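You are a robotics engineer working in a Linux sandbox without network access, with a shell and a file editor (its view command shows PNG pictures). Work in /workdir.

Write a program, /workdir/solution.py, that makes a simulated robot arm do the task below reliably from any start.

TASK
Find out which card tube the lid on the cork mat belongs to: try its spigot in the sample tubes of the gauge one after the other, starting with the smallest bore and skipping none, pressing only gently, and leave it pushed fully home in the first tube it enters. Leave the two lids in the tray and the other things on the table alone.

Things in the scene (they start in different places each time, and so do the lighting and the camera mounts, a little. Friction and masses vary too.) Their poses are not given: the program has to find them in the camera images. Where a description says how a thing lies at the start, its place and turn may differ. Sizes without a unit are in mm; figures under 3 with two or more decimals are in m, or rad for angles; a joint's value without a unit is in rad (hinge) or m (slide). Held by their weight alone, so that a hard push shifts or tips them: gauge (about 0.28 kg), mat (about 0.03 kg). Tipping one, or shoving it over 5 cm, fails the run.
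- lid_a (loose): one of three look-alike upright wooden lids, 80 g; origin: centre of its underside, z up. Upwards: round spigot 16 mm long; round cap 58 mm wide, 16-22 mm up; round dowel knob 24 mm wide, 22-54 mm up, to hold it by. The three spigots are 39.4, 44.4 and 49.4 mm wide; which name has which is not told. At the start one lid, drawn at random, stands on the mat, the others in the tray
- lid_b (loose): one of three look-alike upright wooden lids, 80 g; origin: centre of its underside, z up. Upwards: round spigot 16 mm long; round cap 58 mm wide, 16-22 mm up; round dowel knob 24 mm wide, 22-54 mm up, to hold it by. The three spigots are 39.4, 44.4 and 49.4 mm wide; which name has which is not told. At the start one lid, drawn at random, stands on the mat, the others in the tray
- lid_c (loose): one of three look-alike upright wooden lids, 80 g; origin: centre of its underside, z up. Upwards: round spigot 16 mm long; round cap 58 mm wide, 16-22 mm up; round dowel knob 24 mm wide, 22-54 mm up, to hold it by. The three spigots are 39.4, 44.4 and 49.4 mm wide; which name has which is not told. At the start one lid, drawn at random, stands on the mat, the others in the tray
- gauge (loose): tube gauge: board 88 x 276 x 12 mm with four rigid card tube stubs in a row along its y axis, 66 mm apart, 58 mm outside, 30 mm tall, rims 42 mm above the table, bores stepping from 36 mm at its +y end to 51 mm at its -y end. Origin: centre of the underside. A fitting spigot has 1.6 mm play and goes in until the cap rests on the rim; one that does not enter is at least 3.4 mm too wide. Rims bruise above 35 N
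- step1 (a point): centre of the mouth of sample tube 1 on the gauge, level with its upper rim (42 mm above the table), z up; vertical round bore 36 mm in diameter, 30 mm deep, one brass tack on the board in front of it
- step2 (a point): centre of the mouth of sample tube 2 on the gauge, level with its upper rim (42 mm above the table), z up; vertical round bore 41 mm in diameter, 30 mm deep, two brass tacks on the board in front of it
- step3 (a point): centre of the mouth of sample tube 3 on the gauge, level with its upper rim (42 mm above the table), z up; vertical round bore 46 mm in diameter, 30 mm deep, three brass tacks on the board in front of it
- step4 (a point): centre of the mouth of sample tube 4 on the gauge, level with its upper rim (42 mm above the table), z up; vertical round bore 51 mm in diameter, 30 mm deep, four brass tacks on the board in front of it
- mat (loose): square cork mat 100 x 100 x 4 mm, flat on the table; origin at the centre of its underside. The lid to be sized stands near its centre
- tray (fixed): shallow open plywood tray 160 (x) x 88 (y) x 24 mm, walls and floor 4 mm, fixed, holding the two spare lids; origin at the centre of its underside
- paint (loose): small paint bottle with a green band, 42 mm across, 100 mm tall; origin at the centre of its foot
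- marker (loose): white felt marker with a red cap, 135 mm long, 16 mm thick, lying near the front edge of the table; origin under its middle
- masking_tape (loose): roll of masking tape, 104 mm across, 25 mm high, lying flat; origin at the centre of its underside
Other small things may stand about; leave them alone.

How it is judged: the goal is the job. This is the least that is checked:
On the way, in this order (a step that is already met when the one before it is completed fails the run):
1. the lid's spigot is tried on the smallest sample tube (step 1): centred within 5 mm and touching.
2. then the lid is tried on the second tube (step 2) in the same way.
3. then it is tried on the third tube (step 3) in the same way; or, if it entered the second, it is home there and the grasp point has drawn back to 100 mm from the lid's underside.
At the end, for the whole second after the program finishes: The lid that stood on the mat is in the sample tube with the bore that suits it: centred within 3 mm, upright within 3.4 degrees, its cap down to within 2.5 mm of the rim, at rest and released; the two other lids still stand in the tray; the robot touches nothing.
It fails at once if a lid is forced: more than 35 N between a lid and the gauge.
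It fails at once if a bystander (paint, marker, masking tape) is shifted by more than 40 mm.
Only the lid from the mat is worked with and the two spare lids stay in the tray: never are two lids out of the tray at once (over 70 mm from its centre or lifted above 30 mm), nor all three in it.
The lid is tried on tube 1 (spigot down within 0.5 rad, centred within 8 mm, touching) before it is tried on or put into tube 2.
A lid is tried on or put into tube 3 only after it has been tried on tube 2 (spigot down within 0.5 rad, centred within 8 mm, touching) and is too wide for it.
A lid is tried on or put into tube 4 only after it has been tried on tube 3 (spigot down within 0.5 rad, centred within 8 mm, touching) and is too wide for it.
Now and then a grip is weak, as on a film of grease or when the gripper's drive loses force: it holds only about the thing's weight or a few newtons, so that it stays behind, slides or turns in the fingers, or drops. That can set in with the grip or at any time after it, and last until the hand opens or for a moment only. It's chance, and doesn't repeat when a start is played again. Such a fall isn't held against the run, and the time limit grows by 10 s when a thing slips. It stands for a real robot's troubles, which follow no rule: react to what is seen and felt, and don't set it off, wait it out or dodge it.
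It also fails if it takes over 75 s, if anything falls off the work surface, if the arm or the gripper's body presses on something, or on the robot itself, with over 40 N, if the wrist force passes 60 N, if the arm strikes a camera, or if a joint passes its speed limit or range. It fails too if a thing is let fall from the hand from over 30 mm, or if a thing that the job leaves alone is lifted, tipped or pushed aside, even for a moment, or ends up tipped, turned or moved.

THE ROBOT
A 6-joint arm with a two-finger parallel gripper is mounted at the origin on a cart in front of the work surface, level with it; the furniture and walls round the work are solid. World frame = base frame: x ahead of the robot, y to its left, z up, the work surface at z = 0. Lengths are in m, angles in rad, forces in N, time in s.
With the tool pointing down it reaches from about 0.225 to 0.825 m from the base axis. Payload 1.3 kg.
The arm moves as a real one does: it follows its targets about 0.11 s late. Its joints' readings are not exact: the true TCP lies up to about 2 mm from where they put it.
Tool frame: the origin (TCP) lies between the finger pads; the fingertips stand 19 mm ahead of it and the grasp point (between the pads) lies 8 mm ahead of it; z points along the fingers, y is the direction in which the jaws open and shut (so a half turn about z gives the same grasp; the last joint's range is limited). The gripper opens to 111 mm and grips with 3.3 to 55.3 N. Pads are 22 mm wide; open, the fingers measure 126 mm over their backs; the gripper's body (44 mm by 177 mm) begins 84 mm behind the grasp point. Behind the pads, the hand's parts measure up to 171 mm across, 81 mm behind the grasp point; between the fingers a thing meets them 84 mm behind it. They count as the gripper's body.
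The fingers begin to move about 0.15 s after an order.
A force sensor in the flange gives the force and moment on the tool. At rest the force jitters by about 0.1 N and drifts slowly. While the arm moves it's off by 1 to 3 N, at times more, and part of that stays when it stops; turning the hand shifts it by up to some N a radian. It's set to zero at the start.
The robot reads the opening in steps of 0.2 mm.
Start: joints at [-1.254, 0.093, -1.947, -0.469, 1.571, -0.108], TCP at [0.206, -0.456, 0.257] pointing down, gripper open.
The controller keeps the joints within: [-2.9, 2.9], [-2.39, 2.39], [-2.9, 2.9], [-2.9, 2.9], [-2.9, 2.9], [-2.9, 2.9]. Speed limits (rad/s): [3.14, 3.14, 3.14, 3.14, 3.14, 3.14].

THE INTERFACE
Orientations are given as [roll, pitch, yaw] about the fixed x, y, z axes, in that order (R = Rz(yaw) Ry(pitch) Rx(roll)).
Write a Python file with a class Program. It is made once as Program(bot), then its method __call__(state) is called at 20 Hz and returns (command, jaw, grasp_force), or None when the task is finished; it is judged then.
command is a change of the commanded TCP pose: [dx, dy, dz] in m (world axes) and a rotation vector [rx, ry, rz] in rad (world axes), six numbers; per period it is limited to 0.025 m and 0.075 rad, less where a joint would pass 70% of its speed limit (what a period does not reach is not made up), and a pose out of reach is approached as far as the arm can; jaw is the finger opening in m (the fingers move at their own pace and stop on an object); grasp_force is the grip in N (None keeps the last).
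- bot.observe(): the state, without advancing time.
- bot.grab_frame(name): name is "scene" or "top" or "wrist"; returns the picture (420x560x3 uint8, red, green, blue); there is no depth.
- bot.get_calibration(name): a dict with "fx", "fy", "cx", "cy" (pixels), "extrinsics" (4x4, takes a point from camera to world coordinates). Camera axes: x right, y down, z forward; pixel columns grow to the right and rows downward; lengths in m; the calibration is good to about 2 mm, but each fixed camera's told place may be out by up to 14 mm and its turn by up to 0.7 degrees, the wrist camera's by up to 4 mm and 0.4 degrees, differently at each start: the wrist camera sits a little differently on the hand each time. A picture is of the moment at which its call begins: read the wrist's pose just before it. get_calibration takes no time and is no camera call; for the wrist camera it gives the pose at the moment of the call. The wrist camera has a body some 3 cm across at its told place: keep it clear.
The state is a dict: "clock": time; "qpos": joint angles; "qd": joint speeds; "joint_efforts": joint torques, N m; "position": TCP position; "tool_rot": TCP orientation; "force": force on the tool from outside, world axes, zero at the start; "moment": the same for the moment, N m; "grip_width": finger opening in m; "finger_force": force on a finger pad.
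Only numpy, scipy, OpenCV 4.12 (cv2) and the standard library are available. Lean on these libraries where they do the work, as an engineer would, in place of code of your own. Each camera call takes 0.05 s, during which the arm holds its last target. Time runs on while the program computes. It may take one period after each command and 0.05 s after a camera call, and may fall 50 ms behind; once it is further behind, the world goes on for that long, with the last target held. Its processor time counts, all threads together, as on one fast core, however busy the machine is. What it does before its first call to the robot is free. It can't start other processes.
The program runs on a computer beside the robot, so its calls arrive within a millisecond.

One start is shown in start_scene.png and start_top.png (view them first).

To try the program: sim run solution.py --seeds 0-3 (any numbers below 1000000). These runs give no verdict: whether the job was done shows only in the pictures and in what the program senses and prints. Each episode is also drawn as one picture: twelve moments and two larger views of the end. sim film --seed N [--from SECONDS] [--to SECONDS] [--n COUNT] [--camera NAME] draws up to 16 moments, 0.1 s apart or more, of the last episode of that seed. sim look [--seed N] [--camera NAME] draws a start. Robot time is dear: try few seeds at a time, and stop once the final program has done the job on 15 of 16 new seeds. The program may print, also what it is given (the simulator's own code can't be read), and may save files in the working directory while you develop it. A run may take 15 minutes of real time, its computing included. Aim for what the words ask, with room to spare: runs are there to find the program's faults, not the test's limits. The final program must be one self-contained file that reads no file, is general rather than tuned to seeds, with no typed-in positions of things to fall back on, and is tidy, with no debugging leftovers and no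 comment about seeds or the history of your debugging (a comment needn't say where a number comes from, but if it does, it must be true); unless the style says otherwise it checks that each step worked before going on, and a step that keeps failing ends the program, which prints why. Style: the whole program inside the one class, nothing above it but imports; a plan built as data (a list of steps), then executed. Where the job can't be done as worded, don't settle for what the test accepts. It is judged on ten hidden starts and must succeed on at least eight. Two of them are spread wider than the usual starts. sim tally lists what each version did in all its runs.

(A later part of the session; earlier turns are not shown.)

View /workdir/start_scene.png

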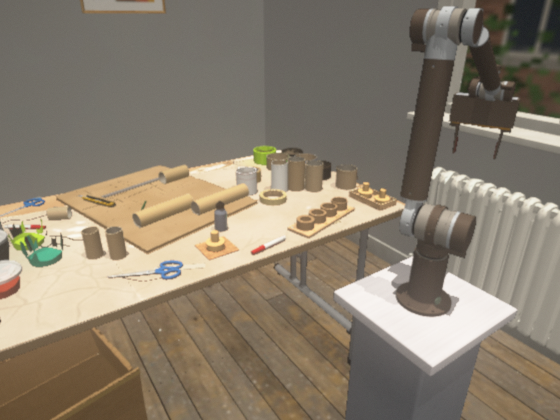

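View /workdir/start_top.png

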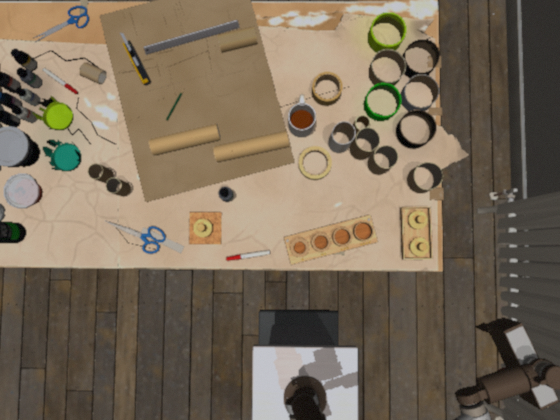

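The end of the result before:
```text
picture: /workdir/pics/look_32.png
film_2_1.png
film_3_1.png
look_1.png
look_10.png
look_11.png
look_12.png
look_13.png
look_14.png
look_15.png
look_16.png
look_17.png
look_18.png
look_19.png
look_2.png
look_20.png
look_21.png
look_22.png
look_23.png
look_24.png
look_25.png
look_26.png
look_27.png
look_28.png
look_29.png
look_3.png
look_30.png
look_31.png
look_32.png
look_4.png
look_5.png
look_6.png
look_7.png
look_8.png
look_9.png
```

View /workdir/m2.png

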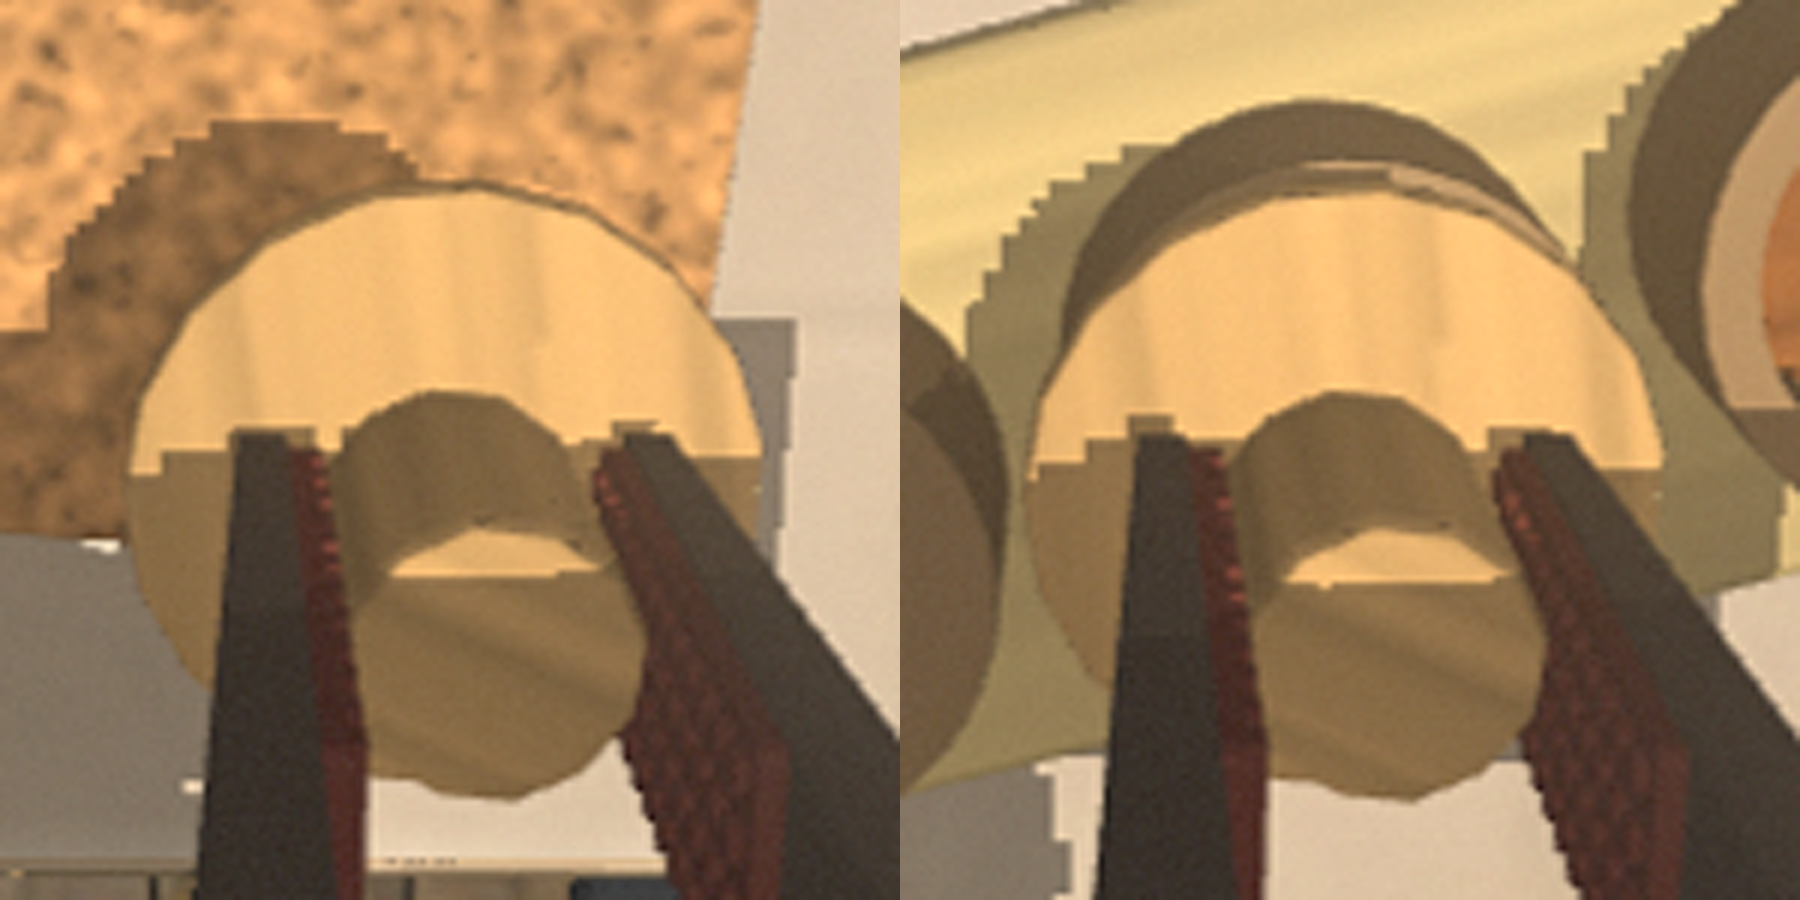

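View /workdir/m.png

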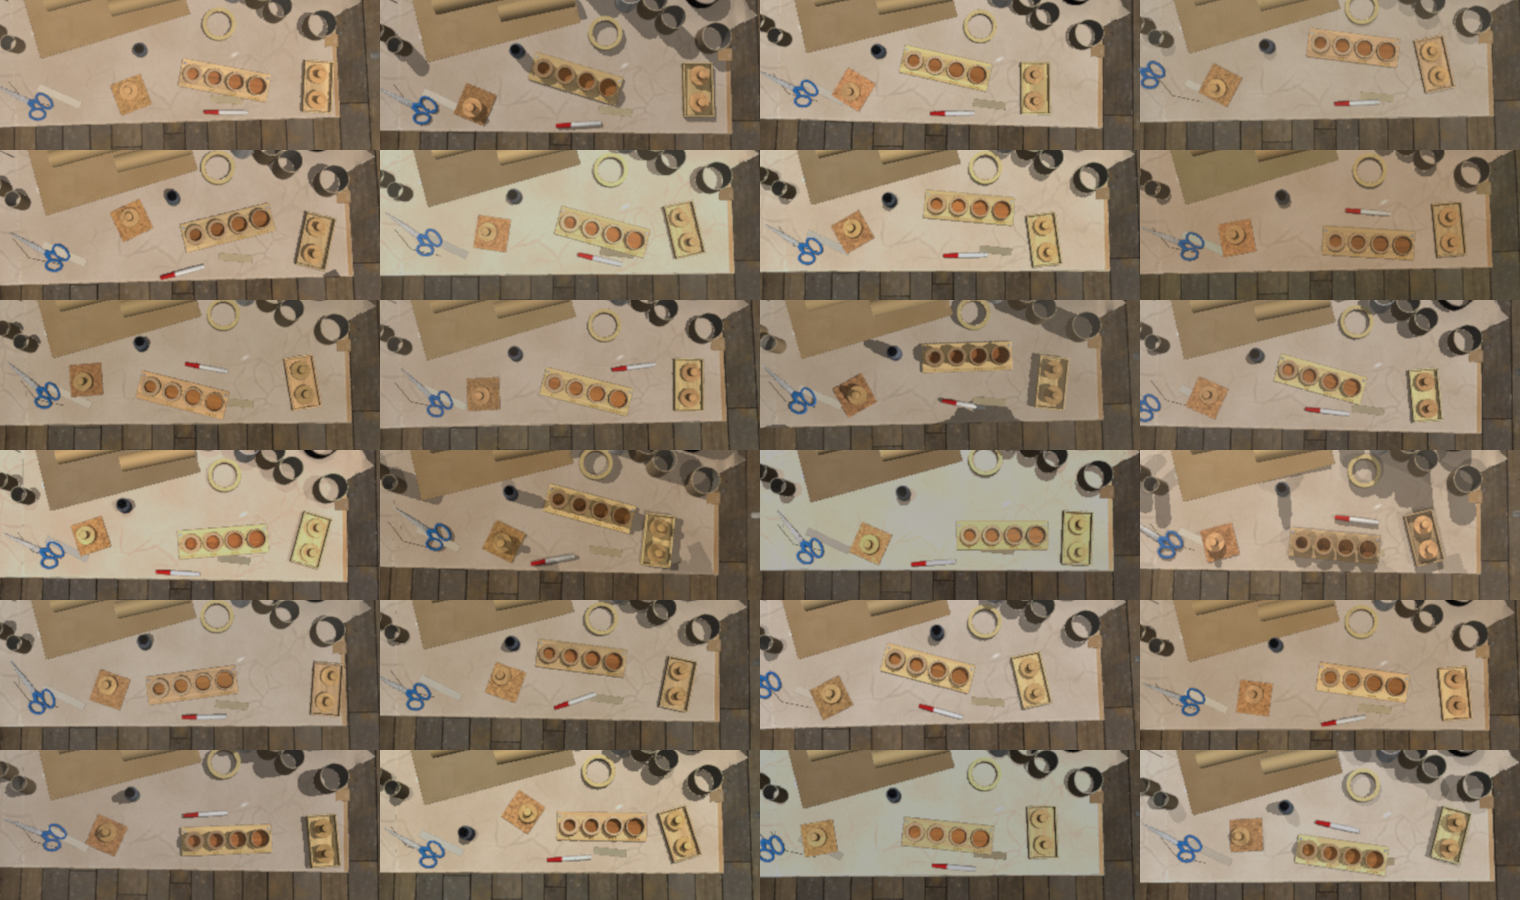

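```bash
cd /workdir; cat > solution.py <<'E'
from types import SimpleNamespace

import cv2
import numpy as np
from scipy import ndimage
from scipy.optimize import least_squares
from scipy.spatial import cKDTree
from scipy.spatial.transform import Rotation


class Program:
    """Tries the lid from the mat in the gauge's tubes, smallest first, and leaves it in the first it enters.

    The top camera finds the gauge and the mat roughly. The wrist camera measures lid and gauge by
    fitting their circular edges; both are seen in one picture, so that the errors of the camera's
    mount and of the arm cancel. The wrist force tells when the lid touches. Poses are 4x4 matrices.
    """

    # The things, in m.
    BORES = (0.036, 0.041, 0.046, 0.051)
    TUBE_Y = (0.099, 0.033, -0.033, -0.099)
    TUBE_RADIUS, BOARD_TOP, RIM_TOP = 0.029, 0.012, 0.042
    SPIGOT_TOP, CAP_TOP, KNOB_TOP = 0.016, 0.022, 0.054
    CAP_RADIUS, KNOB_RADIUS = 0.0288, 0.0118  # mean radii: cap and knob are slightly faceted
    MAT_TOP = 0.004

    # The handling, in m, rad, N and s.
    PERIOD = 0.05
    UP = np.array([0.0, 0.0, 1.0])
    GRIP_HEIGHT = 0.045  # TCP over the lid's underside: the fingertips stay 4 mm above the cap
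    JAW_OPEN, GRIP_FORCE = 0.06, 35.0
    CARRY_GAP, HOVER_GAP = 0.020, 0.012
    TRY_FORCE, HOME_FORCE, BUMP_FORCE = 2.5, 6.0, 15.0
    PROBE_SPEED = 0.008
    CENTRED = 0.0005  # a fitting spigot has 0.8 mm to either side
    LEVEL = 0.045
    ATTEMPTS = 4

    DIRECTIONS = 12  # edge directions told apart in the coarse search

    class Failed(Exception):
        """A step did not work."""

    class Slipped(Failed):
        """The lid moved in the fingers or left them."""

    # ------------------------------------------------------------------ the plan

    def __init__(self, bot):
        self.bot = bot
        self.state = bot.observe()
        self.target = self.tool_pose(self.state)  # the commanded tool pose
        self.jaw = self.JAW_OPEN
        self.down = None  # the tool's working orientation
        self.camera_shift = 0.0  # correction of the wrist camera's height
        self.gauge = None
        self.lid = None  # the lid's last known pose in the world
        self.held = None  # the lid's pose in the tool frame while it is gripped
        self.entered = None  # index of the tube that took the lid

        self.plan = [
            ("survey the table", self.survey, ()),
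            ("measure the gauge", self.measure_gauge, ()),
            ("find the lid on the mat", self.find_lid_on_mat, ()),
            ("pick up the lid", self.pick_up, ()),
            *[(f"try tube {i + 1}", self.try_tube, (i,)) for i in range(len(self.BORES))],
            ("let go and check the lid", self.let_go_and_check, ()),
        ]
        self.recovery = [
            ("set the lid down", self.set_down, ()),
            ("find the lid again", self.find_lid_again, ()),
            ("pick up the lid", self.pick_up, ()),
        ]
        self.commands = self.execute()

    def __call__(self, state):
        self.state = state
        return next(self.commands, None)

    def execute(self):
        """Runs the plan. A step that fails is repeated, after the recovery steps if the lid slipped."""
        steps, failures = list(self.plan), {}
        while steps:
            name, action, arguments = steps[0]
            try:
                yield from action(*arguments)
                steps.pop(0)
            except self.Failed as failure:
                failures[name] = failures.get(name, 0) + 1
                print(f"{self.state['clock']:.1f} s: '{name}' failed: {failure}")
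                if failures[name] >= self.ATTEMPTS:
                    print(f"Giving up: '{name}' failed {self.ATTEMPTS} times.")
                    return
                if isinstance(failure, self.Slipped):
                    steps = self.recovery + [step for step in steps if step not in self.recovery]
        print(f"Done: the lid belongs to tube {self.entered + 1} ({self.BORES[self.entered] * 1000:.0f} mm bore).")

    # ------------------------------------------------------------------ the steps

    def survey(self):
        """Finds the gauge by its four reddish bores and the mat by its reddish square."""
        yield from self.wait(0.05)
        redness, places = self.table_map()
        score, place, yaw = self.spot_gauge(redness, places)
        if score < 0.04:
            raise self.Failed("no gauge in the top picture")
        self.gauge = self.pose([*place, 0.0], Rotation.from_euler("z", yaw))
        self.down = Rotation.from_euler("xyz", [np.pi, 0.0, np.clip(yaw, -0.6, 0.6)])
        score, place = self.spot_mat(redness, places)
        if score < 0.03:
            raise self.Failed("no cork mat in the top picture")
        self.lid = self.pose([*place, self.MAT_TOP])

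    def measure_gauge(self):
        """Fits the gauge either way round; its known height also corrects the camera's."""
        yield from self.move(self.viewpoint(self.gauge[:3, 3], 0.15), settle=0.7)
        self.target = self.tool_pose(self.state)  # the arm now rests on its true target
        view = self.look()
        turns = [Rotation.from_euler("z", flip + turn) * self.rotation(self.gauge)
                 for flip in (0.0, np.pi) for turn in np.linspace(-0.09, 0.09, 7)]
        guesses = [self.pose(self.gauge[:3, 3], turn) for turn in turns]
        gauge, support = self.search([view], self.gauge_edges, guesses, 0.04, tilt=0.01)
        if support < 0.5 or abs(gauge[2, 3]) > 0.012:
            raise self.Failed("the gauge is not clear in the wrist picture")
        self.camera_shift -= gauge[2, 3]
        gauge[2, 3] = 0.0
        self.gauge = gauge

    def find_lid_on_mat(self):
        yield from self.move(self.viewpoint(self.lid[:3, 3], 0.11), settle=0.4)
        lid, support = self.search([self.look()], self.lid_edges, [self.lid], 0.05, height=0.0005, tilt=0.003)
        if support < 0.45:
            raise self.Failed("no lid seen on the mat")
        self.lid = self.pose([*lid[:2, 3], self.MAT_TOP])

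    def pick_up(self):
        """Grips the knob along the lid's axis and lifts the lid to above the rims."""
        if self.entered is not None:
            return
        axis = self.lid[:3, 2]
        turn = Rotation.align_vectors([axis], [self.UP])[0] * self.down
        grip = self.lid[:3, 3] + self.GRIP_HEIGHT * axis
        yield from self.move(grip + 0.04 * axis, turn)
        yield from self.move(grip, turn, speed=0.06, settle=0.4)
        yield from self.set_jaw(0.0)
        if abs(self.state["grip_width"] - 2 * self.KNOB_RADIUS) > 0.003:
            raise self.Slipped("the fingers did not close on the knob")
        self.held = self.pose(self.GRIP_HEIGHT * self.UP, Rotation.from_euler("x", np.pi))
        yield from self.move(grip + self.CARRY_GAP * axis, turn, speed=0.05)
        height = max(self.target[2, 3], self.RIM_TOP + self.CARRY_GAP + self.GRIP_HEIGHT)
        yield from self.move([*self.target[:2, 3], height], speed=0.1, settle=0.3)
        self.measure_held(self.look(), 0.008)

    def try_tube(self, index):
        """Presses the spigot gently on a tube. It counts as too wide only if it is stopped while centred."""
        if self.entered is not None:
            return
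        for _ in range(5):
            gap = max(self.HOVER_GAP, (self.target @ self.held)[2, 3] - self.mouth(index)[2])
            yield from self.move(self.tool_over(index, gap), speed=0.15)
            yield from self.move(self.tool_over(index, self.HOVER_GAP), settle=0.1)
            self.measure_offset(index)
            yield from self.press(self.tool_over(index, -self.SPIGOT_TOP - 0.008), self.TRY_FORCE)
            offset = self.measure_offset(index, touching=True)
            if offset[2] < -0.004:
                yield from self.press(self.target[:3, 3] - 0.02 * self.UP, self.HOME_FORCE)
                print(f"{self.state['clock']:.1f} s: the lid enters tube {index + 1}")
                self.entered = index
                return
            yield from self.move(self.target[:3, 3] + (self.HOVER_GAP + 0.002) * self.UP, speed=0.025)
            if np.linalg.norm(offset[:2]) < self.CENTRED and index < len(self.BORES) - 1:
                print(f"{self.state['clock']:.1f} s: the lid is too wide for tube {index + 1}")
                return
        raise self.Failed("the lid neither enters nor can be shown to be too wide")

    def let_go_and_check(self):
        """Opens the hand, draws back and looks whether the cap rests on the rim."""
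        self.held = None
        yield from self.set_jaw(self.JAW_OPEN)
        yield from self.move([*self.target[:2, 3], 0.15], speed=0.12, settle=0.4)
        view = self.look()
        self.gauge, _ = self.fit([view], self.gauge_edges, self.gauge, tilt=0.01)
        home = self.pose(self.mouth(self.entered) - self.SPIGOT_TOP * self.UP)
        self.lid, support = self.search([view], self.lid_edges, [home], 0.004, tilt=0.02)
        error = self.lid[:3, 3] - home[:3, 3]
        if support < 0.4 or np.linalg.norm(error) > 0.005:
            raise self.Failed("the lid is not seen to be home")

    def set_down(self):
        """Lowers a lid that is still between the fingers on to what is under it, and opens the hand."""
        yield from self.wait(0.3)
        if self.held is not None:
            try:
                yield from self.press([*self.target[:2, 3], self.GRIP_HEIGHT - 0.008], self.TRY_FORCE, speed=0.02)
                self.lid = self.target @ self.held
            except self.Slipped:
                print("The lid left the fingers on the way down.")
        self.held = None
        yield from self.set_jaw(self.JAW_OPEN)
        yield from self.move([*self.target[:2, 3], 0.14], speed=0.15)

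    def find_lid_again(self):
        """Looks from two sides for the lid near where it was lost."""
        raise self.Failed("not there yet")
        yield

    # ------------------------------------------------------------------ lid and gauge

    def mouth(self, index):
        return self.apply(self.gauge, [0.0, self.TUBE_Y[index], self.RIM_TOP])

    def tool_over(self, index, gap):
        """The TCP position that puts the held lid's underside `gap` above a tube's mouth."""
        return self.mouth(index) + gap * self.UP - self.down.apply(self.held[:3, 3])

    def viewpoint(self, place, height, aside=0.02):
        """A TCP position from which the wrist camera sees `place` clear of the fingers."""
        return np.r_[place[:2], height] + self.down.apply([-0.04, aside, 0.0])

    def measure_held(self, view, allowed):
        """Updates the lid's pose in the hand, which must be within `allowed` of what was expected."""
        expected = view.tool @ self.held
        lid, support = self.search([view], self.lid_edges, [expected], allowed, step=0.0007, tilt=0.03)
        self.lid = expected
        if support < 0.4 or np.linalg.norm(lid[:3, 3] - expected[:3, 3]) > allowed or self.lean(lid) > self.LEVEL:
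            raise self.Slipped("the lid has moved in the fingers")
        self.lid, self.held = lid, np.linalg.inv(view.tool) @ lid

    def measure_offset(self, index, touching=False):
        """Measures lid and gauge in one picture; returns the lid's underside relative to a tube's mouth."""
        view = self.look()
        self.measure_held(view, 0.003)
        self.hide(view, self.apply(self.lid, self.circle(self.CAP_RADIUS + 0.002, self.SPIGOT_TOP + 0.003)[0]))
        gauge, support = self.search([view], self.gauge_edges, [self.gauge], 0.008, keep=1, tilt=0.01)
        if support < 0.4:
            raise self.Failed("the gauge is not where it was")
        self.gauge = gauge
        height = self.lid[2, 3] - self.mouth(index)[2]
        if touching and abs(height) < 0.004:
            # A lid on the rim is at the rim's height, which fixes its distance along the line of sight.
            sight = self.apply(self.lid, self.CAP_TOP * self.UP) - view.camera[:3, 3]
            self.lid[:3, 3] -= sight * height / sight[2]
            self.held = np.linalg.inv(view.tool) @ self.lid
        return self.lid[:3, 3] - self.mouth(index)

    # ------------------------------------------------------------------ motion

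    def command(self, target, trim=(0.0, 0.0, 0.0)):
        """One period. `trim` shifts the arm without shifting `target`, to take out a tracking error."""
        shift = target[:3, 3] - self.target[:3, 3] + trim
        turn = self.rotation(target) * self.rotation(self.target).inv()
        self.target = target
        yield np.r_[shift, turn.as_rotvec()], self.jaw, self.GRIP_FORCE
        if self.held is not None and self.state["grip_width"] < 1.5 * self.KNOB_RADIUS:
            self.lid, self.held = self.tool_pose(self.state) @ self.held, None
            raise self.Slipped("the lid has left the fingers")

    def wait(self, seconds):
        for _ in range(round(seconds / self.PERIOD)):
            yield from self.command(self.target)

    def set_jaw(self, opening):
        """Orders the fingers and waits until they stand still."""
        self.jaw = opening
        yield from self.wait(0.3)
        for _ in range(15):
            before = self.state["grip_width"]
            yield from self.wait(0.1)
            if abs(self.state["grip_width"] - before) < 0.0005:
                return

    def move(self, position, orientation=None, speed=0.28, settle=0.0):
        """A straight, smooth move at a mean `speed`, which stops if the hand bumps into something."""
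        start, start_turn, force = self.target[:3, 3], self.rotation(self.target), self.state["force"]
        shift = position - start
        turn = ((self.down if orientation is None else orientation) * start_turn.inv()).as_rotvec()
        seconds = max(np.linalg.norm(shift) / speed, np.linalg.norm(turn) / 0.8, 0.4)
        for time in np.linspace(0.0, 1.0, round(seconds / self.PERIOD) + 1)[1:]:
            share = time * time * (3 - 2 * time)
            yield from self.command(self.pose(start + share * shift, Rotation.from_rotvec(share * turn) * start_turn))
            if (force - self.state["force"]) @ shift > self.BUMP_FORCE * np.linalg.norm(shift):
                yield from self.command(self.tool_pose(self.state))
                raise self.Failed("the hand bumped into something")
        yield from self.wait(settle)

    def press(self, lowest, force, speed=PROBE_SPEED):
        """Goes slowly down the vertical through `lowest` until the upward force has grown by `force`."""
        readings = []
        for _ in range(3):
            yield from self.command(self.pose([*lowest[:2], self.target[2, 3]], self.rotation(self.target)))
            readings.append(self.state["force"][2])
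        felt = 0
        while felt < 3:
            load = self.state["force"][2] - np.mean(readings)
            felt = felt + 1 if load > force else 0
            if self.target[2, 3] < lowest[2]:
                raise self.Failed("nothing was felt under the lid")
            target, trim = self.target.copy(), np.zeros(3)
            if not felt:
                target[2, 3] -= speed * self.PERIOD
            if load < 1.0:
                trim[:2] = 0.12 * (target[:2, 3] - self.state["position"][:2])
            yield from self.command(target, trim)

    # ------------------------------------------------------------------ the top camera

    def table_map(self):
        """log(red / green), which shadows hardly change, on a 4 mm grid ahead of the robot."""
        view = self.take("top")
        x, y = np.meshgrid(np.arange(0.15, 0.9, 0.004), np.arange(-0.75, 0.75, 0.004))
        pixels = self.project(view, np.dstack([x, y, np.full_like(x, self.BOARD_TOP)])).astype(np.float32)
        colour = cv2.remap(view.image, pixels, None, cv2.INTER_LINEAR) + 10.0
        return np.log(colour[..., 0] / colour[..., 1]), np.dstack([x, y])

    @staticmethod
    def sample(grid, yaw, points):
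        """For each point of a pattern turned by `yaw`, the table map as seen from the pattern's centre."""
        cells = Rotation.from_euler("z", yaw).apply([(x, y, 0.0) for x, y in points]) / 0.004
        return np.array([cv2.warpAffine(grid, np.array([[1, 0, -x], [0, 1, -y]]), grid.shape[::-1],
                                        borderMode=cv2.BORDER_REPLICATE) for x, y, _ in cells])

    @staticmethod
    def best_cell(scores, places):
        """The score, place and layer of the best cell that the arm can reach."""
        distance = np.linalg.norm(places, axis=2)
        scores = np.where((distance > 0.25) & (distance < 0.8), scores, -np.inf)
        layer, row, column = np.unravel_index(np.argmax(scores), scores.shape)
        return scores[layer, row, column], places[row, column], layer

    def spot_gauge(self, redness, places):
        """Four spots in a row, each redder than the board to both sides and the rims between."""
        redness = cv2.blur(redness, (4, 4))
        yaws, scores = np.radians(np.arange(-90, 90, 4)), []
        for yaw in yaws:
            bores, front, back = (self.sample(redness, yaw, [(x, y) for y in self.TUBE_Y]) for x in (0, -0.036, 0.036))
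            between = self.sample(redness, yaw, [(0, -0.066), (0, 0), (0, 0.066)])
            scores.append(np.minimum((bores - np.maximum(front, back)).min(0), 1.5 * (bores.mean(0) - between.mean(0))))
        score, place, layer = self.best_cell(ndimage.uniform_filter(np.array(scores), 3), places)
        return score, place, yaws[layer]

    def spot_mat(self, redness, places):
        """A square, away from the gauge, whose border is redder than the table all the way round."""
        redness = cv2.blur(redness, (4, 4))
        border = np.array([(x, y) for x in (-1, 0, 1) for y in (-1, 0, 1) if x or y])
        scores = []
        for yaw in np.radians(np.arange(0, 90, 10)):
            contrast = self.sample(redness, yaw, 0.040 * border) - self.sample(redness, yaw, 0.062 * border)
            scores.append(contrast.mean(0) - contrast.std(0))
        across, along = np.abs((places - self.gauge[:2, 3]) @ self.gauge[:2, :2]).transpose(2, 0, 1)
        scores = ndimage.uniform_filter(np.array(scores), (1, 3, 3))
        return self.best_cell(np.where((across > 0.08) | (along > 0.17), scores, -np.inf), places)[:2]

    # ------------------------------------------------------------------ the wrist camera

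    def take(self, name):
        state, calibration = self.bot.observe(), self.bot.get_calibration(name)
        return SimpleNamespace(
            image=self.bot.grab_frame(name).astype(np.float32), camera=np.array(calibration["extrinsics"]),
            focal=np.array([calibration["fx"], calibration["fy"]]),
            centre=np.array([calibration["cx"], calibration["cy"]]),
            tool=self.tool_pose(state), opening=state["grip_width"])

    def look(self):
        """A wrist picture with its edges found and the hand masked out."""
        view = self.take("wrist")
        view.camera[2, 3] += self.camera_shift
        view.clear = np.pad(np.ones(np.subtract(view.image.shape[:2], 6), np.uint8), 3)
        for side in (-1, 1):
            finger = [(x, side * (view.opening / 2 + y), z) for x in (-0.013, 0.013)
                      for z, back in ((0.02, 0.009), (-0.07, 0.014)) for y in (-0.001, back)]
            self.hide(view, self.apply(view.tool, finger))
        self.hide(view, self.apply(view.tool, [(x, y, -0.076) for x in (-0.06, 0.026) for y in (-0.09, 0.09)]))
        self.find_edges(view)
        return view

    def hide(self, view, points):
        """Masks what lies behind the convex hull of some world points."""
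        cv2.fillConvexPoly(view.clear, cv2.convexHull(np.rint(self.project(view, points)).astype(np.int32)), 0)

    def find_edges(self, view):
        """Adds sub-pixel edge points in a search tree, and a map of nearness to edges for each direction."""
        smooth = cv2.GaussianBlur(view.image, (0, 0), 0.6)
        dx, dy = cv2.Scharr(smooth, -1, 1, 0), cv2.Scharr(smooth, -1, 0, 1)
        rows, columns = np.nonzero(cv2.Canny(dx.astype(np.int16), dy.astype(np.int16), 50, 90, L2gradient=True))
        strength = np.sqrt(cv2.transform(dx * dx + dy * dy, np.ones((1, 3))))
        angle = np.angle(((dx[rows, columns] + 1j * dy[rows, columns]) ** 2).sum(1)) / 2
        pixels, normals = np.c_[columns, rows], np.c_[np.cos(angle), np.sin(angle)]
        before, at, after = (ndimage.map_coordinates(strength.T, (pixels + k * normals).T, order=1) for k in (-1, 0, 1))
        peak = np.clip((after - before) / np.maximum(2 * (2 * at - before - after), 1e-6), -0.7, 0.7)
        view.edges = pixels + peak[:, None] * normals
        view.tree = cKDTree(self.edge_keys(view.edges, angle), balanced_tree=False)
        view.nearness = np.empty((self.DIRECTIONS, *strength.shape), np.float32)
        for k in range(self.DIRECTIONS):
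            alike = np.cos(2 * (angle - k * np.pi / self.DIRECTIONS)) > 0.85
            blank = np.ones(strength.shape, np.uint8)
            blank[rows[alike], columns[alike]] = 0
            view.nearness[k] = np.maximum(1 - cv2.distanceTransform(blank, cv2.DIST_L2, 3) / 4, 0)

    @staticmethod
    def edge_keys(pixels, angle):
        """Edges are near each other if both their places and their directions are."""
        return np.c_[pixels, 3 * np.cos(2 * angle), 3 * np.sin(2 * angle)]

    # ------------------------------------------------------------------ fitting edge models

    @staticmethod
    def circle(radius, height, y=0.0, facing=None):
        """Points and tangents of a level circle; with `facing`, only the arc turned to that point."""
        angle = np.linspace(0, 2 * np.pi, 24 + int(radius * 1700), endpoint=False)
        outward = np.c_[np.cos(angle), np.sin(angle), np.zeros_like(angle)]
        edge = np.array([radius * outward + [0.0, y, height], outward[:, [1, 0, 2]] * [-1, 1, 0]])
        return edge if facing is None else edge[:, ((facing - edge[0]) * outward).sum(1) > 0.015]

    def gauge_edges(self, eye):
        """The gauge's edges that are seen from `eye`, all in the gauge's frame."""
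        return np.hstack([edge for bore, y in zip(self.BORES, self.TUBE_Y) for edge in (
            self.circle(bore / 2, self.RIM_TOP, y),
            self.circle(self.TUBE_RADIUS, self.RIM_TOP, y),
            self.circle(self.TUBE_RADIUS, self.BOARD_TOP, y, facing=eye))])

    def lid_edges(self, eye):
        """The lid's edges that are seen from `eye`, all in the lid's frame."""
        cap = self.circle(self.CAP_RADIUS, self.CAP_TOP)
        sight = (eye - cap[0]) / (eye[2] - self.CAP_TOP)
        passing = cap[0] + np.linspace(0, self.KNOB_TOP - self.CAP_TOP, 5)[:, None, None] * sight
        past_knob = np.linalg.norm(passing[..., :2], axis=2).min(0) > self.KNOB_RADIUS
        return np.hstack([cap[:, past_knob],
                          self.circle(self.CAP_RADIUS, self.SPIGOT_TOP, facing=eye),
                          self.circle(self.KNOB_RADIUS, self.CAP_TOP, facing=eye),
                          self.circle(self.KNOB_RADIUS, self.KNOB_TOP)])

    def draw(self, view, model, pose):
        """A model's points, their pixels and the directions of the edges' normals in the picture."""
        points, tangents = model(self.apply(np.linalg.inv(pose), view.camera[:3, 3]))
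        pixels = self.project(view, self.apply(pose, points))
        along = self.project(view, self.apply(pose, points + 1e-4 * tangents)) - pixels
        return points, pixels, np.arctan2(along[:, 0], -along[:, 1])

    def search(self, views, model, guesses, reach, step=0.002, keep=4, **freedom):
        """Slides each guessed pose over a level grid, fits the best places found and returns the best fit."""
        line = np.arange(-reach, reach + step / 2, step)
        shifts = np.stack(np.meshgrid(line, line, [0.0]), axis=-1)
        found = []
        for guess in guesses:
            score = 0.0
            for view in views:
                points, _, angle = self.draw(view, model, guess)
                some = slice(None, None, max(1, len(points) // 70))
                cells = self.cells(view, self.project(view, self.apply(guess, points[some]) + shifts))
                direction = np.rint(angle[some] * self.DIRECTIONS / np.pi).astype(int) % self.DIRECTIONS
                clear = view.clear[cells]
                score = score + (view.nearness[(direction, *cells)] * clear).sum(2) / (clear.sum(2) + 10)
            peaks = score == ndimage.maximum_filter(score, 3)
            found += [(value, guess, shift[0]) for value, shift in zip(score[peaks], shifts[peaks])]
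        found.sort(key=lambda entry: -entry[0])
        fits = [self.fit(views, model, self.pose(shift) @ guess, **freedom) for _, guess, shift in found[:keep]]
        return max(fits, key=lambda fit: fit[1])

    def fit(self, views, model, guess, height=0.01, tilt=0.3):
        """Pulls a model on to the nearest edges; `height` and `tilt` say how far the guess may be out.

        Returns the pose and its support: the share of the model's visible points that lie on an edge.
        """
        spread = np.array([0.02, 0.02, height, tilt, tilt, 0.2])

        def moved(change):
            pose = guess.copy()
            pose[:3, 3] += change[:3] * spread[:3]
            pose[:3, :3] = guess[:3, :3] @ cv2.Rodrigues(change[3:] * spread[3:])[0]
            return pose

        def misses(change, pairs):
            pose = moved(change)
            return np.concatenate([((self.project(view, self.apply(pose, points)) - edges) * normals).sum(1)
                                   for view, (points, edges, normals, _) in zip(views, pairs)])

        if model == self.lid_edges:
            spread[5] = 0.0  # a lid looks the same however it is turned about its axis
        change = np.zeros(6)
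        for tolerance in (3.0, 2.0, 1.2, 0.8, 0.6, 0.6):
            pairs = [self.pair_edges(view, model, moved(change), tolerance + 2.0) for view in views]
            weights = 1 / (1 + (misses(change, pairs) / tolerance) ** 2)
            change = least_squares(lambda c: np.r_[weights * misses(c, pairs), c], change, method="lm", ftol=1e-2).x
        on_edge = np.exp(-misses(change, pairs) ** 2).sum()
        return moved(change), on_edge / max(sum(pair[3] for pair in pairs), 60 * len(views))

    def pair_edges(self, view, model, pose, within):
        """Model points that have an edge `within` some pixels, those edges, the normals, and the number visible."""
        points, pixels, angle = self.draw(view, model, pose)
        visible = view.clear[self.cells(view, pixels)] > 0
        distance, nearest = view.tree.query(self.edge_keys(pixels, angle), distance_upper_bound=within)
        paired = visible & np.isfinite(distance)
        return points[paired], view.edges[nearest[paired]], np.c_[np.cos(angle), np.sin(angle)][paired], visible.sum()

    # ------------------------------------------------------------------ geometry

    @staticmethod
    def pose(position, rotation=None):
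        pose = np.eye(4)
        pose[:3, 3] = position
        if rotation is not None:
            pose[:3, :3] = rotation.as_matrix()
        return pose

    def tool_pose(self, state):
        return self.pose(state["position"], Rotation.from_euler("xyz", state["tool_rot"]))

    @staticmethod
    def rotation(pose):
        return Rotation.from_matrix(pose[:3, :3])

    @staticmethod
    def lean(pose):
        return np.arccos(np.clip(pose[2, 2], -1.0, 1.0))

    @staticmethod
    def apply(pose, points):
        return np.asarray(points) @ pose[:3, :3].T + pose[:3, 3]

    @staticmethod
    def project(view, points):
        local = (points - view.camera[:3, 3]) @ view.camera[:3, :3]
        return local[..., :2] / local[..., 2:] * view.focal + view.centre

    @staticmethod
    def cells(view, pixels):
        """Row and column indices of pixels, kept inside the picture."""
        whole = np.rint(pixels).astype(int)
        return whole[..., 1].clip(0, view.clear.shape[0] - 1), whole[..., 0].clip(0, view.clear.shape[1] - 1)
E
cat > off.py <<'E'
import pickle,cv2,numpy as np,time
from solution import *
np.set_printoptions(precision=2,suppress=True,linewidth=200)
class Bot:
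    def __init__(s,d): s.d=d
    def observe(s): return s.d[1]
    def get_calibration(s,n): return s.d[2]
    def grab_frame(s,n): return s.d[3]
def overlay(P,v,items,sc=3,edges=True):
    im=cv2.resize((v.image[...,::-1]*(0.6+0.4*v.clear[...,None])).astype(np.uint8),None,fx=sc,fy=sc,interpolation=cv2.INTER_CUBIC)
    if edges:
        e=np.rint((v.edges+.5)*sc-.5).astype(int).clip(0,[560*sc-1,420*sc-1]); im[e[:,1],e[:,0]]=(255,255,255)
    for m,p in items:
        for q in P.draw(v,m,p)[1]: cv2.circle(im,tuple(np.rint((q+.5)*sc-.5).astype(int).tolist()),1,(255,0,0) if m==P.gauge_edges else (0,255,0),-1)
    return im
def ps(P,p): return str(p[:3,3]*1e3)+str(np.degrees(P.rotation(p).as_euler('xyz')))
E
cat > t1.py <<'E'
from off import *
A=pickle.load(open('d/a.pkl','rb'));B,L=pickle.load(open('d/b.pkl','rb'))
out=[]
for i in list(range(1,7))+list(range(9,33)):
    im=cv2.imread(f'pics/look_{i}.png'); P=Program(Bot((0,A[0][1],A[0][2],im[...,::-1]))); t=time.process_time()
    r,pl=P.table_map(); s,p,y=P.spot_gauge(r,pl); P.gauge=P.pose([*p,0],Rotation.from_euler('z',y)); s2,m=P.spot_mat(r,pl)
    print(i,'%.3f %.3f %.2f'%(s,s2,time.process_time()-t),end=' | '); v=P.take('top')
    for q in [P.mouth(k) for k in range(4)]+[np.r_[m,0]]: cv2.circle(im,tuple(np.rint(P.project(v,q)).astype(int).tolist()),2,(255,0,0),-1)
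    out.append(im[150:300,90:470])
cv2.imwrite('m.png',np.vstack([np.hstack(out[i:i+5]) for i in range(0,30,5)]))
print()
G=P.pose([.479,.1,0],Rotation.from_euler('z',.27))
for d in A[2:5]+[B[0]]+B[5:]:
    P=Program(Bot(d)); t=time.process_time(); v=P.look(); t1=time.process_time(); g,s=P.search([v],P.gauge_edges,[G],.02,tilt=.01); print(ps(P,g),s,t1-t,time.process_time()-t1)
    if d is B[0]: o1=overlay(P,v,[(P.gauge_edges,g)])
for d in A[5:]+B[1:3]:
    P=Program(Bot(d)); v=P.look(); g,s=P.search([v],P.lid_edges,[P.pose([.48,.36,.004])],.05,tilt=.03); print(ps(P,g),s)
for k,d in enumerate(B[5:]):
    P=Program(Bot(d)); P.gauge=G; P.held=P.pose([0,0,.046],Rotation.from_euler('x',np.pi)); v=P.look(); P.measure_held(v,.008); print(ps(P,P.held),P.measure_offset(k//2,k%2)*1e3,ps(P,P.held),ps(P,P.gauge))
cv2.imwrite('m2.png',np.vstack([o1[100:750],overlay(P,v,[(P.gauge_edges,P.gauge),(P.lid_edges,P.lid)])[400:1200]]))
E
python3 t1.py
```

View /workdir/m.png

View /workdir/m2.png

```text
1 0.214 0.139 0.38 | 2 0.164 0.131 0.36 | 3 0.162 0.146 0.35 | 4 0.247 0.174 0.35 | 5 0.241 0.114 0.35 | 6 0.143 0.090 0.32 | 9 0.165 0.106 0.34 | 10 0.157 0.127 0.34 | 11 0.234 0.151 0.34 | 12 0.136 0.115 0.35 | 13 0.170 0.131 0.36 | 14 0.194 0.155 0.34 | 15 0.212 0.124 0.37 | 16 0.129 0.129 0.35 | 17 0.149 0.120 0.33 | 18 0.189 0.097 0.37 | 19 0.153 0.150 0.33 | 20 0.189 0.113 0.35 | 21 0.283 0.101 0.34 | 22 0.154 0.102 0.34 | 23 0.177 0.138 0.35 | 24 0.077 0.136 0.38 | 25 0.133 0.124 0.34 | 26 0.180 0.113 0.37 | 27 0.167 0.108 0.34 | 28 0.165 0.142 0.34 | 29 0.181 0.119 0.37 | 30 0.185 0.111 0.34 | 31 0.210 0.145 0.34 | 32 0.210 0.124 0.36 | 
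[477.74 100.26  -0.07][ 0.19  0.34 15.46] 0.9044065738004319 0.04242159700000059 0.07166723499999961
[478.15 100.01   0.1 ][ 0.13  0.29 15.5 ] 0.8655053770957397 0.04177445700000071 0.0685834879999998
[477.82  96.03   0.23][-0.    0.01 15.43] 0.8450521426619978 0.038902678000001245 0.06519163099999936
[478.1  100.18  -0.13][ 0.19  0.26 15.46] 0.8840375533005941 0.04120360699999992 0.06683686499999908
[478.23  99.23  -0.3 ][-0.15  0.22 15.61] 0.7232625652873075 0.042592927999999475 0.0599360089999994
[478.18  99.1   -0.44][-0.16  0.22 15.58] 0.710970154286754 0.0362310929999996 0.05869778599999975
[478.23  99.9    0.25][ 0.01  0.22 15.54] 0.7552275697107598 0.03439897099999989 0.061110291000000316
[478.25  99.88   0.22][ 0.02  0.25 15.51] 0.7549093475730896 0.03488033200000018 0.054033145000000005
[462.49 351.28  -3.43][0.61 0.9  0.  ] 0.7991121678392725
[463.53 351.76   3.1 ][-0.23  0.29 -0.  ] 0.5684792469316761
[462.68 350.93  -2.5 ][-0.26 -0.12  0.  ] 0.7002113457212878
[463.03 351.21   0.31][-0.13  0.37 -0.  ] 0.6093117915192138
[462.63 351.43  -2.83][-0.37 -0.04  0.  ] 0.7376524117450187
[464.65 352.11   1.77][ 0.61 -0.36 -0.  ] 0.5872956176649063
[-1.2  -1.83 46.27][179.77  -1.19   0.  ] [0.56 2.1  8.07] [-0.56 -1.91 46.02][179.66  -0.71  -0.  ] [478.22  99.23  -0.32][-0.13  0.23 15.61]
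[-1.11 -1.91 44.92][179.7   -1.68   0.  ] [0.35 2.35 0.  ] [-2.09 -1.61 46.41][179.6   -2.05   0.01] [478.18  99.09  -0.47][-0.16  0.23 15.57]
[ 0.1  -2.25 47.48][-179.84    0.56    0.  ] [0.72 1.62 4.97] [ 0.09 -2.26 47.71][-179.79    0.66    0.  ] [478.23  99.9    0.22][ 0.05  0.23 15.53]
[-1.31 -1.6  46.46][179.48  -1.17   0.01] [2.59 2.11 0.  ] [ 0.34 -1.98 45.41][178.82  -0.48  -0.  ] [478.24  99.87   0.22][ 0.03  0.28 15.5 ]
```

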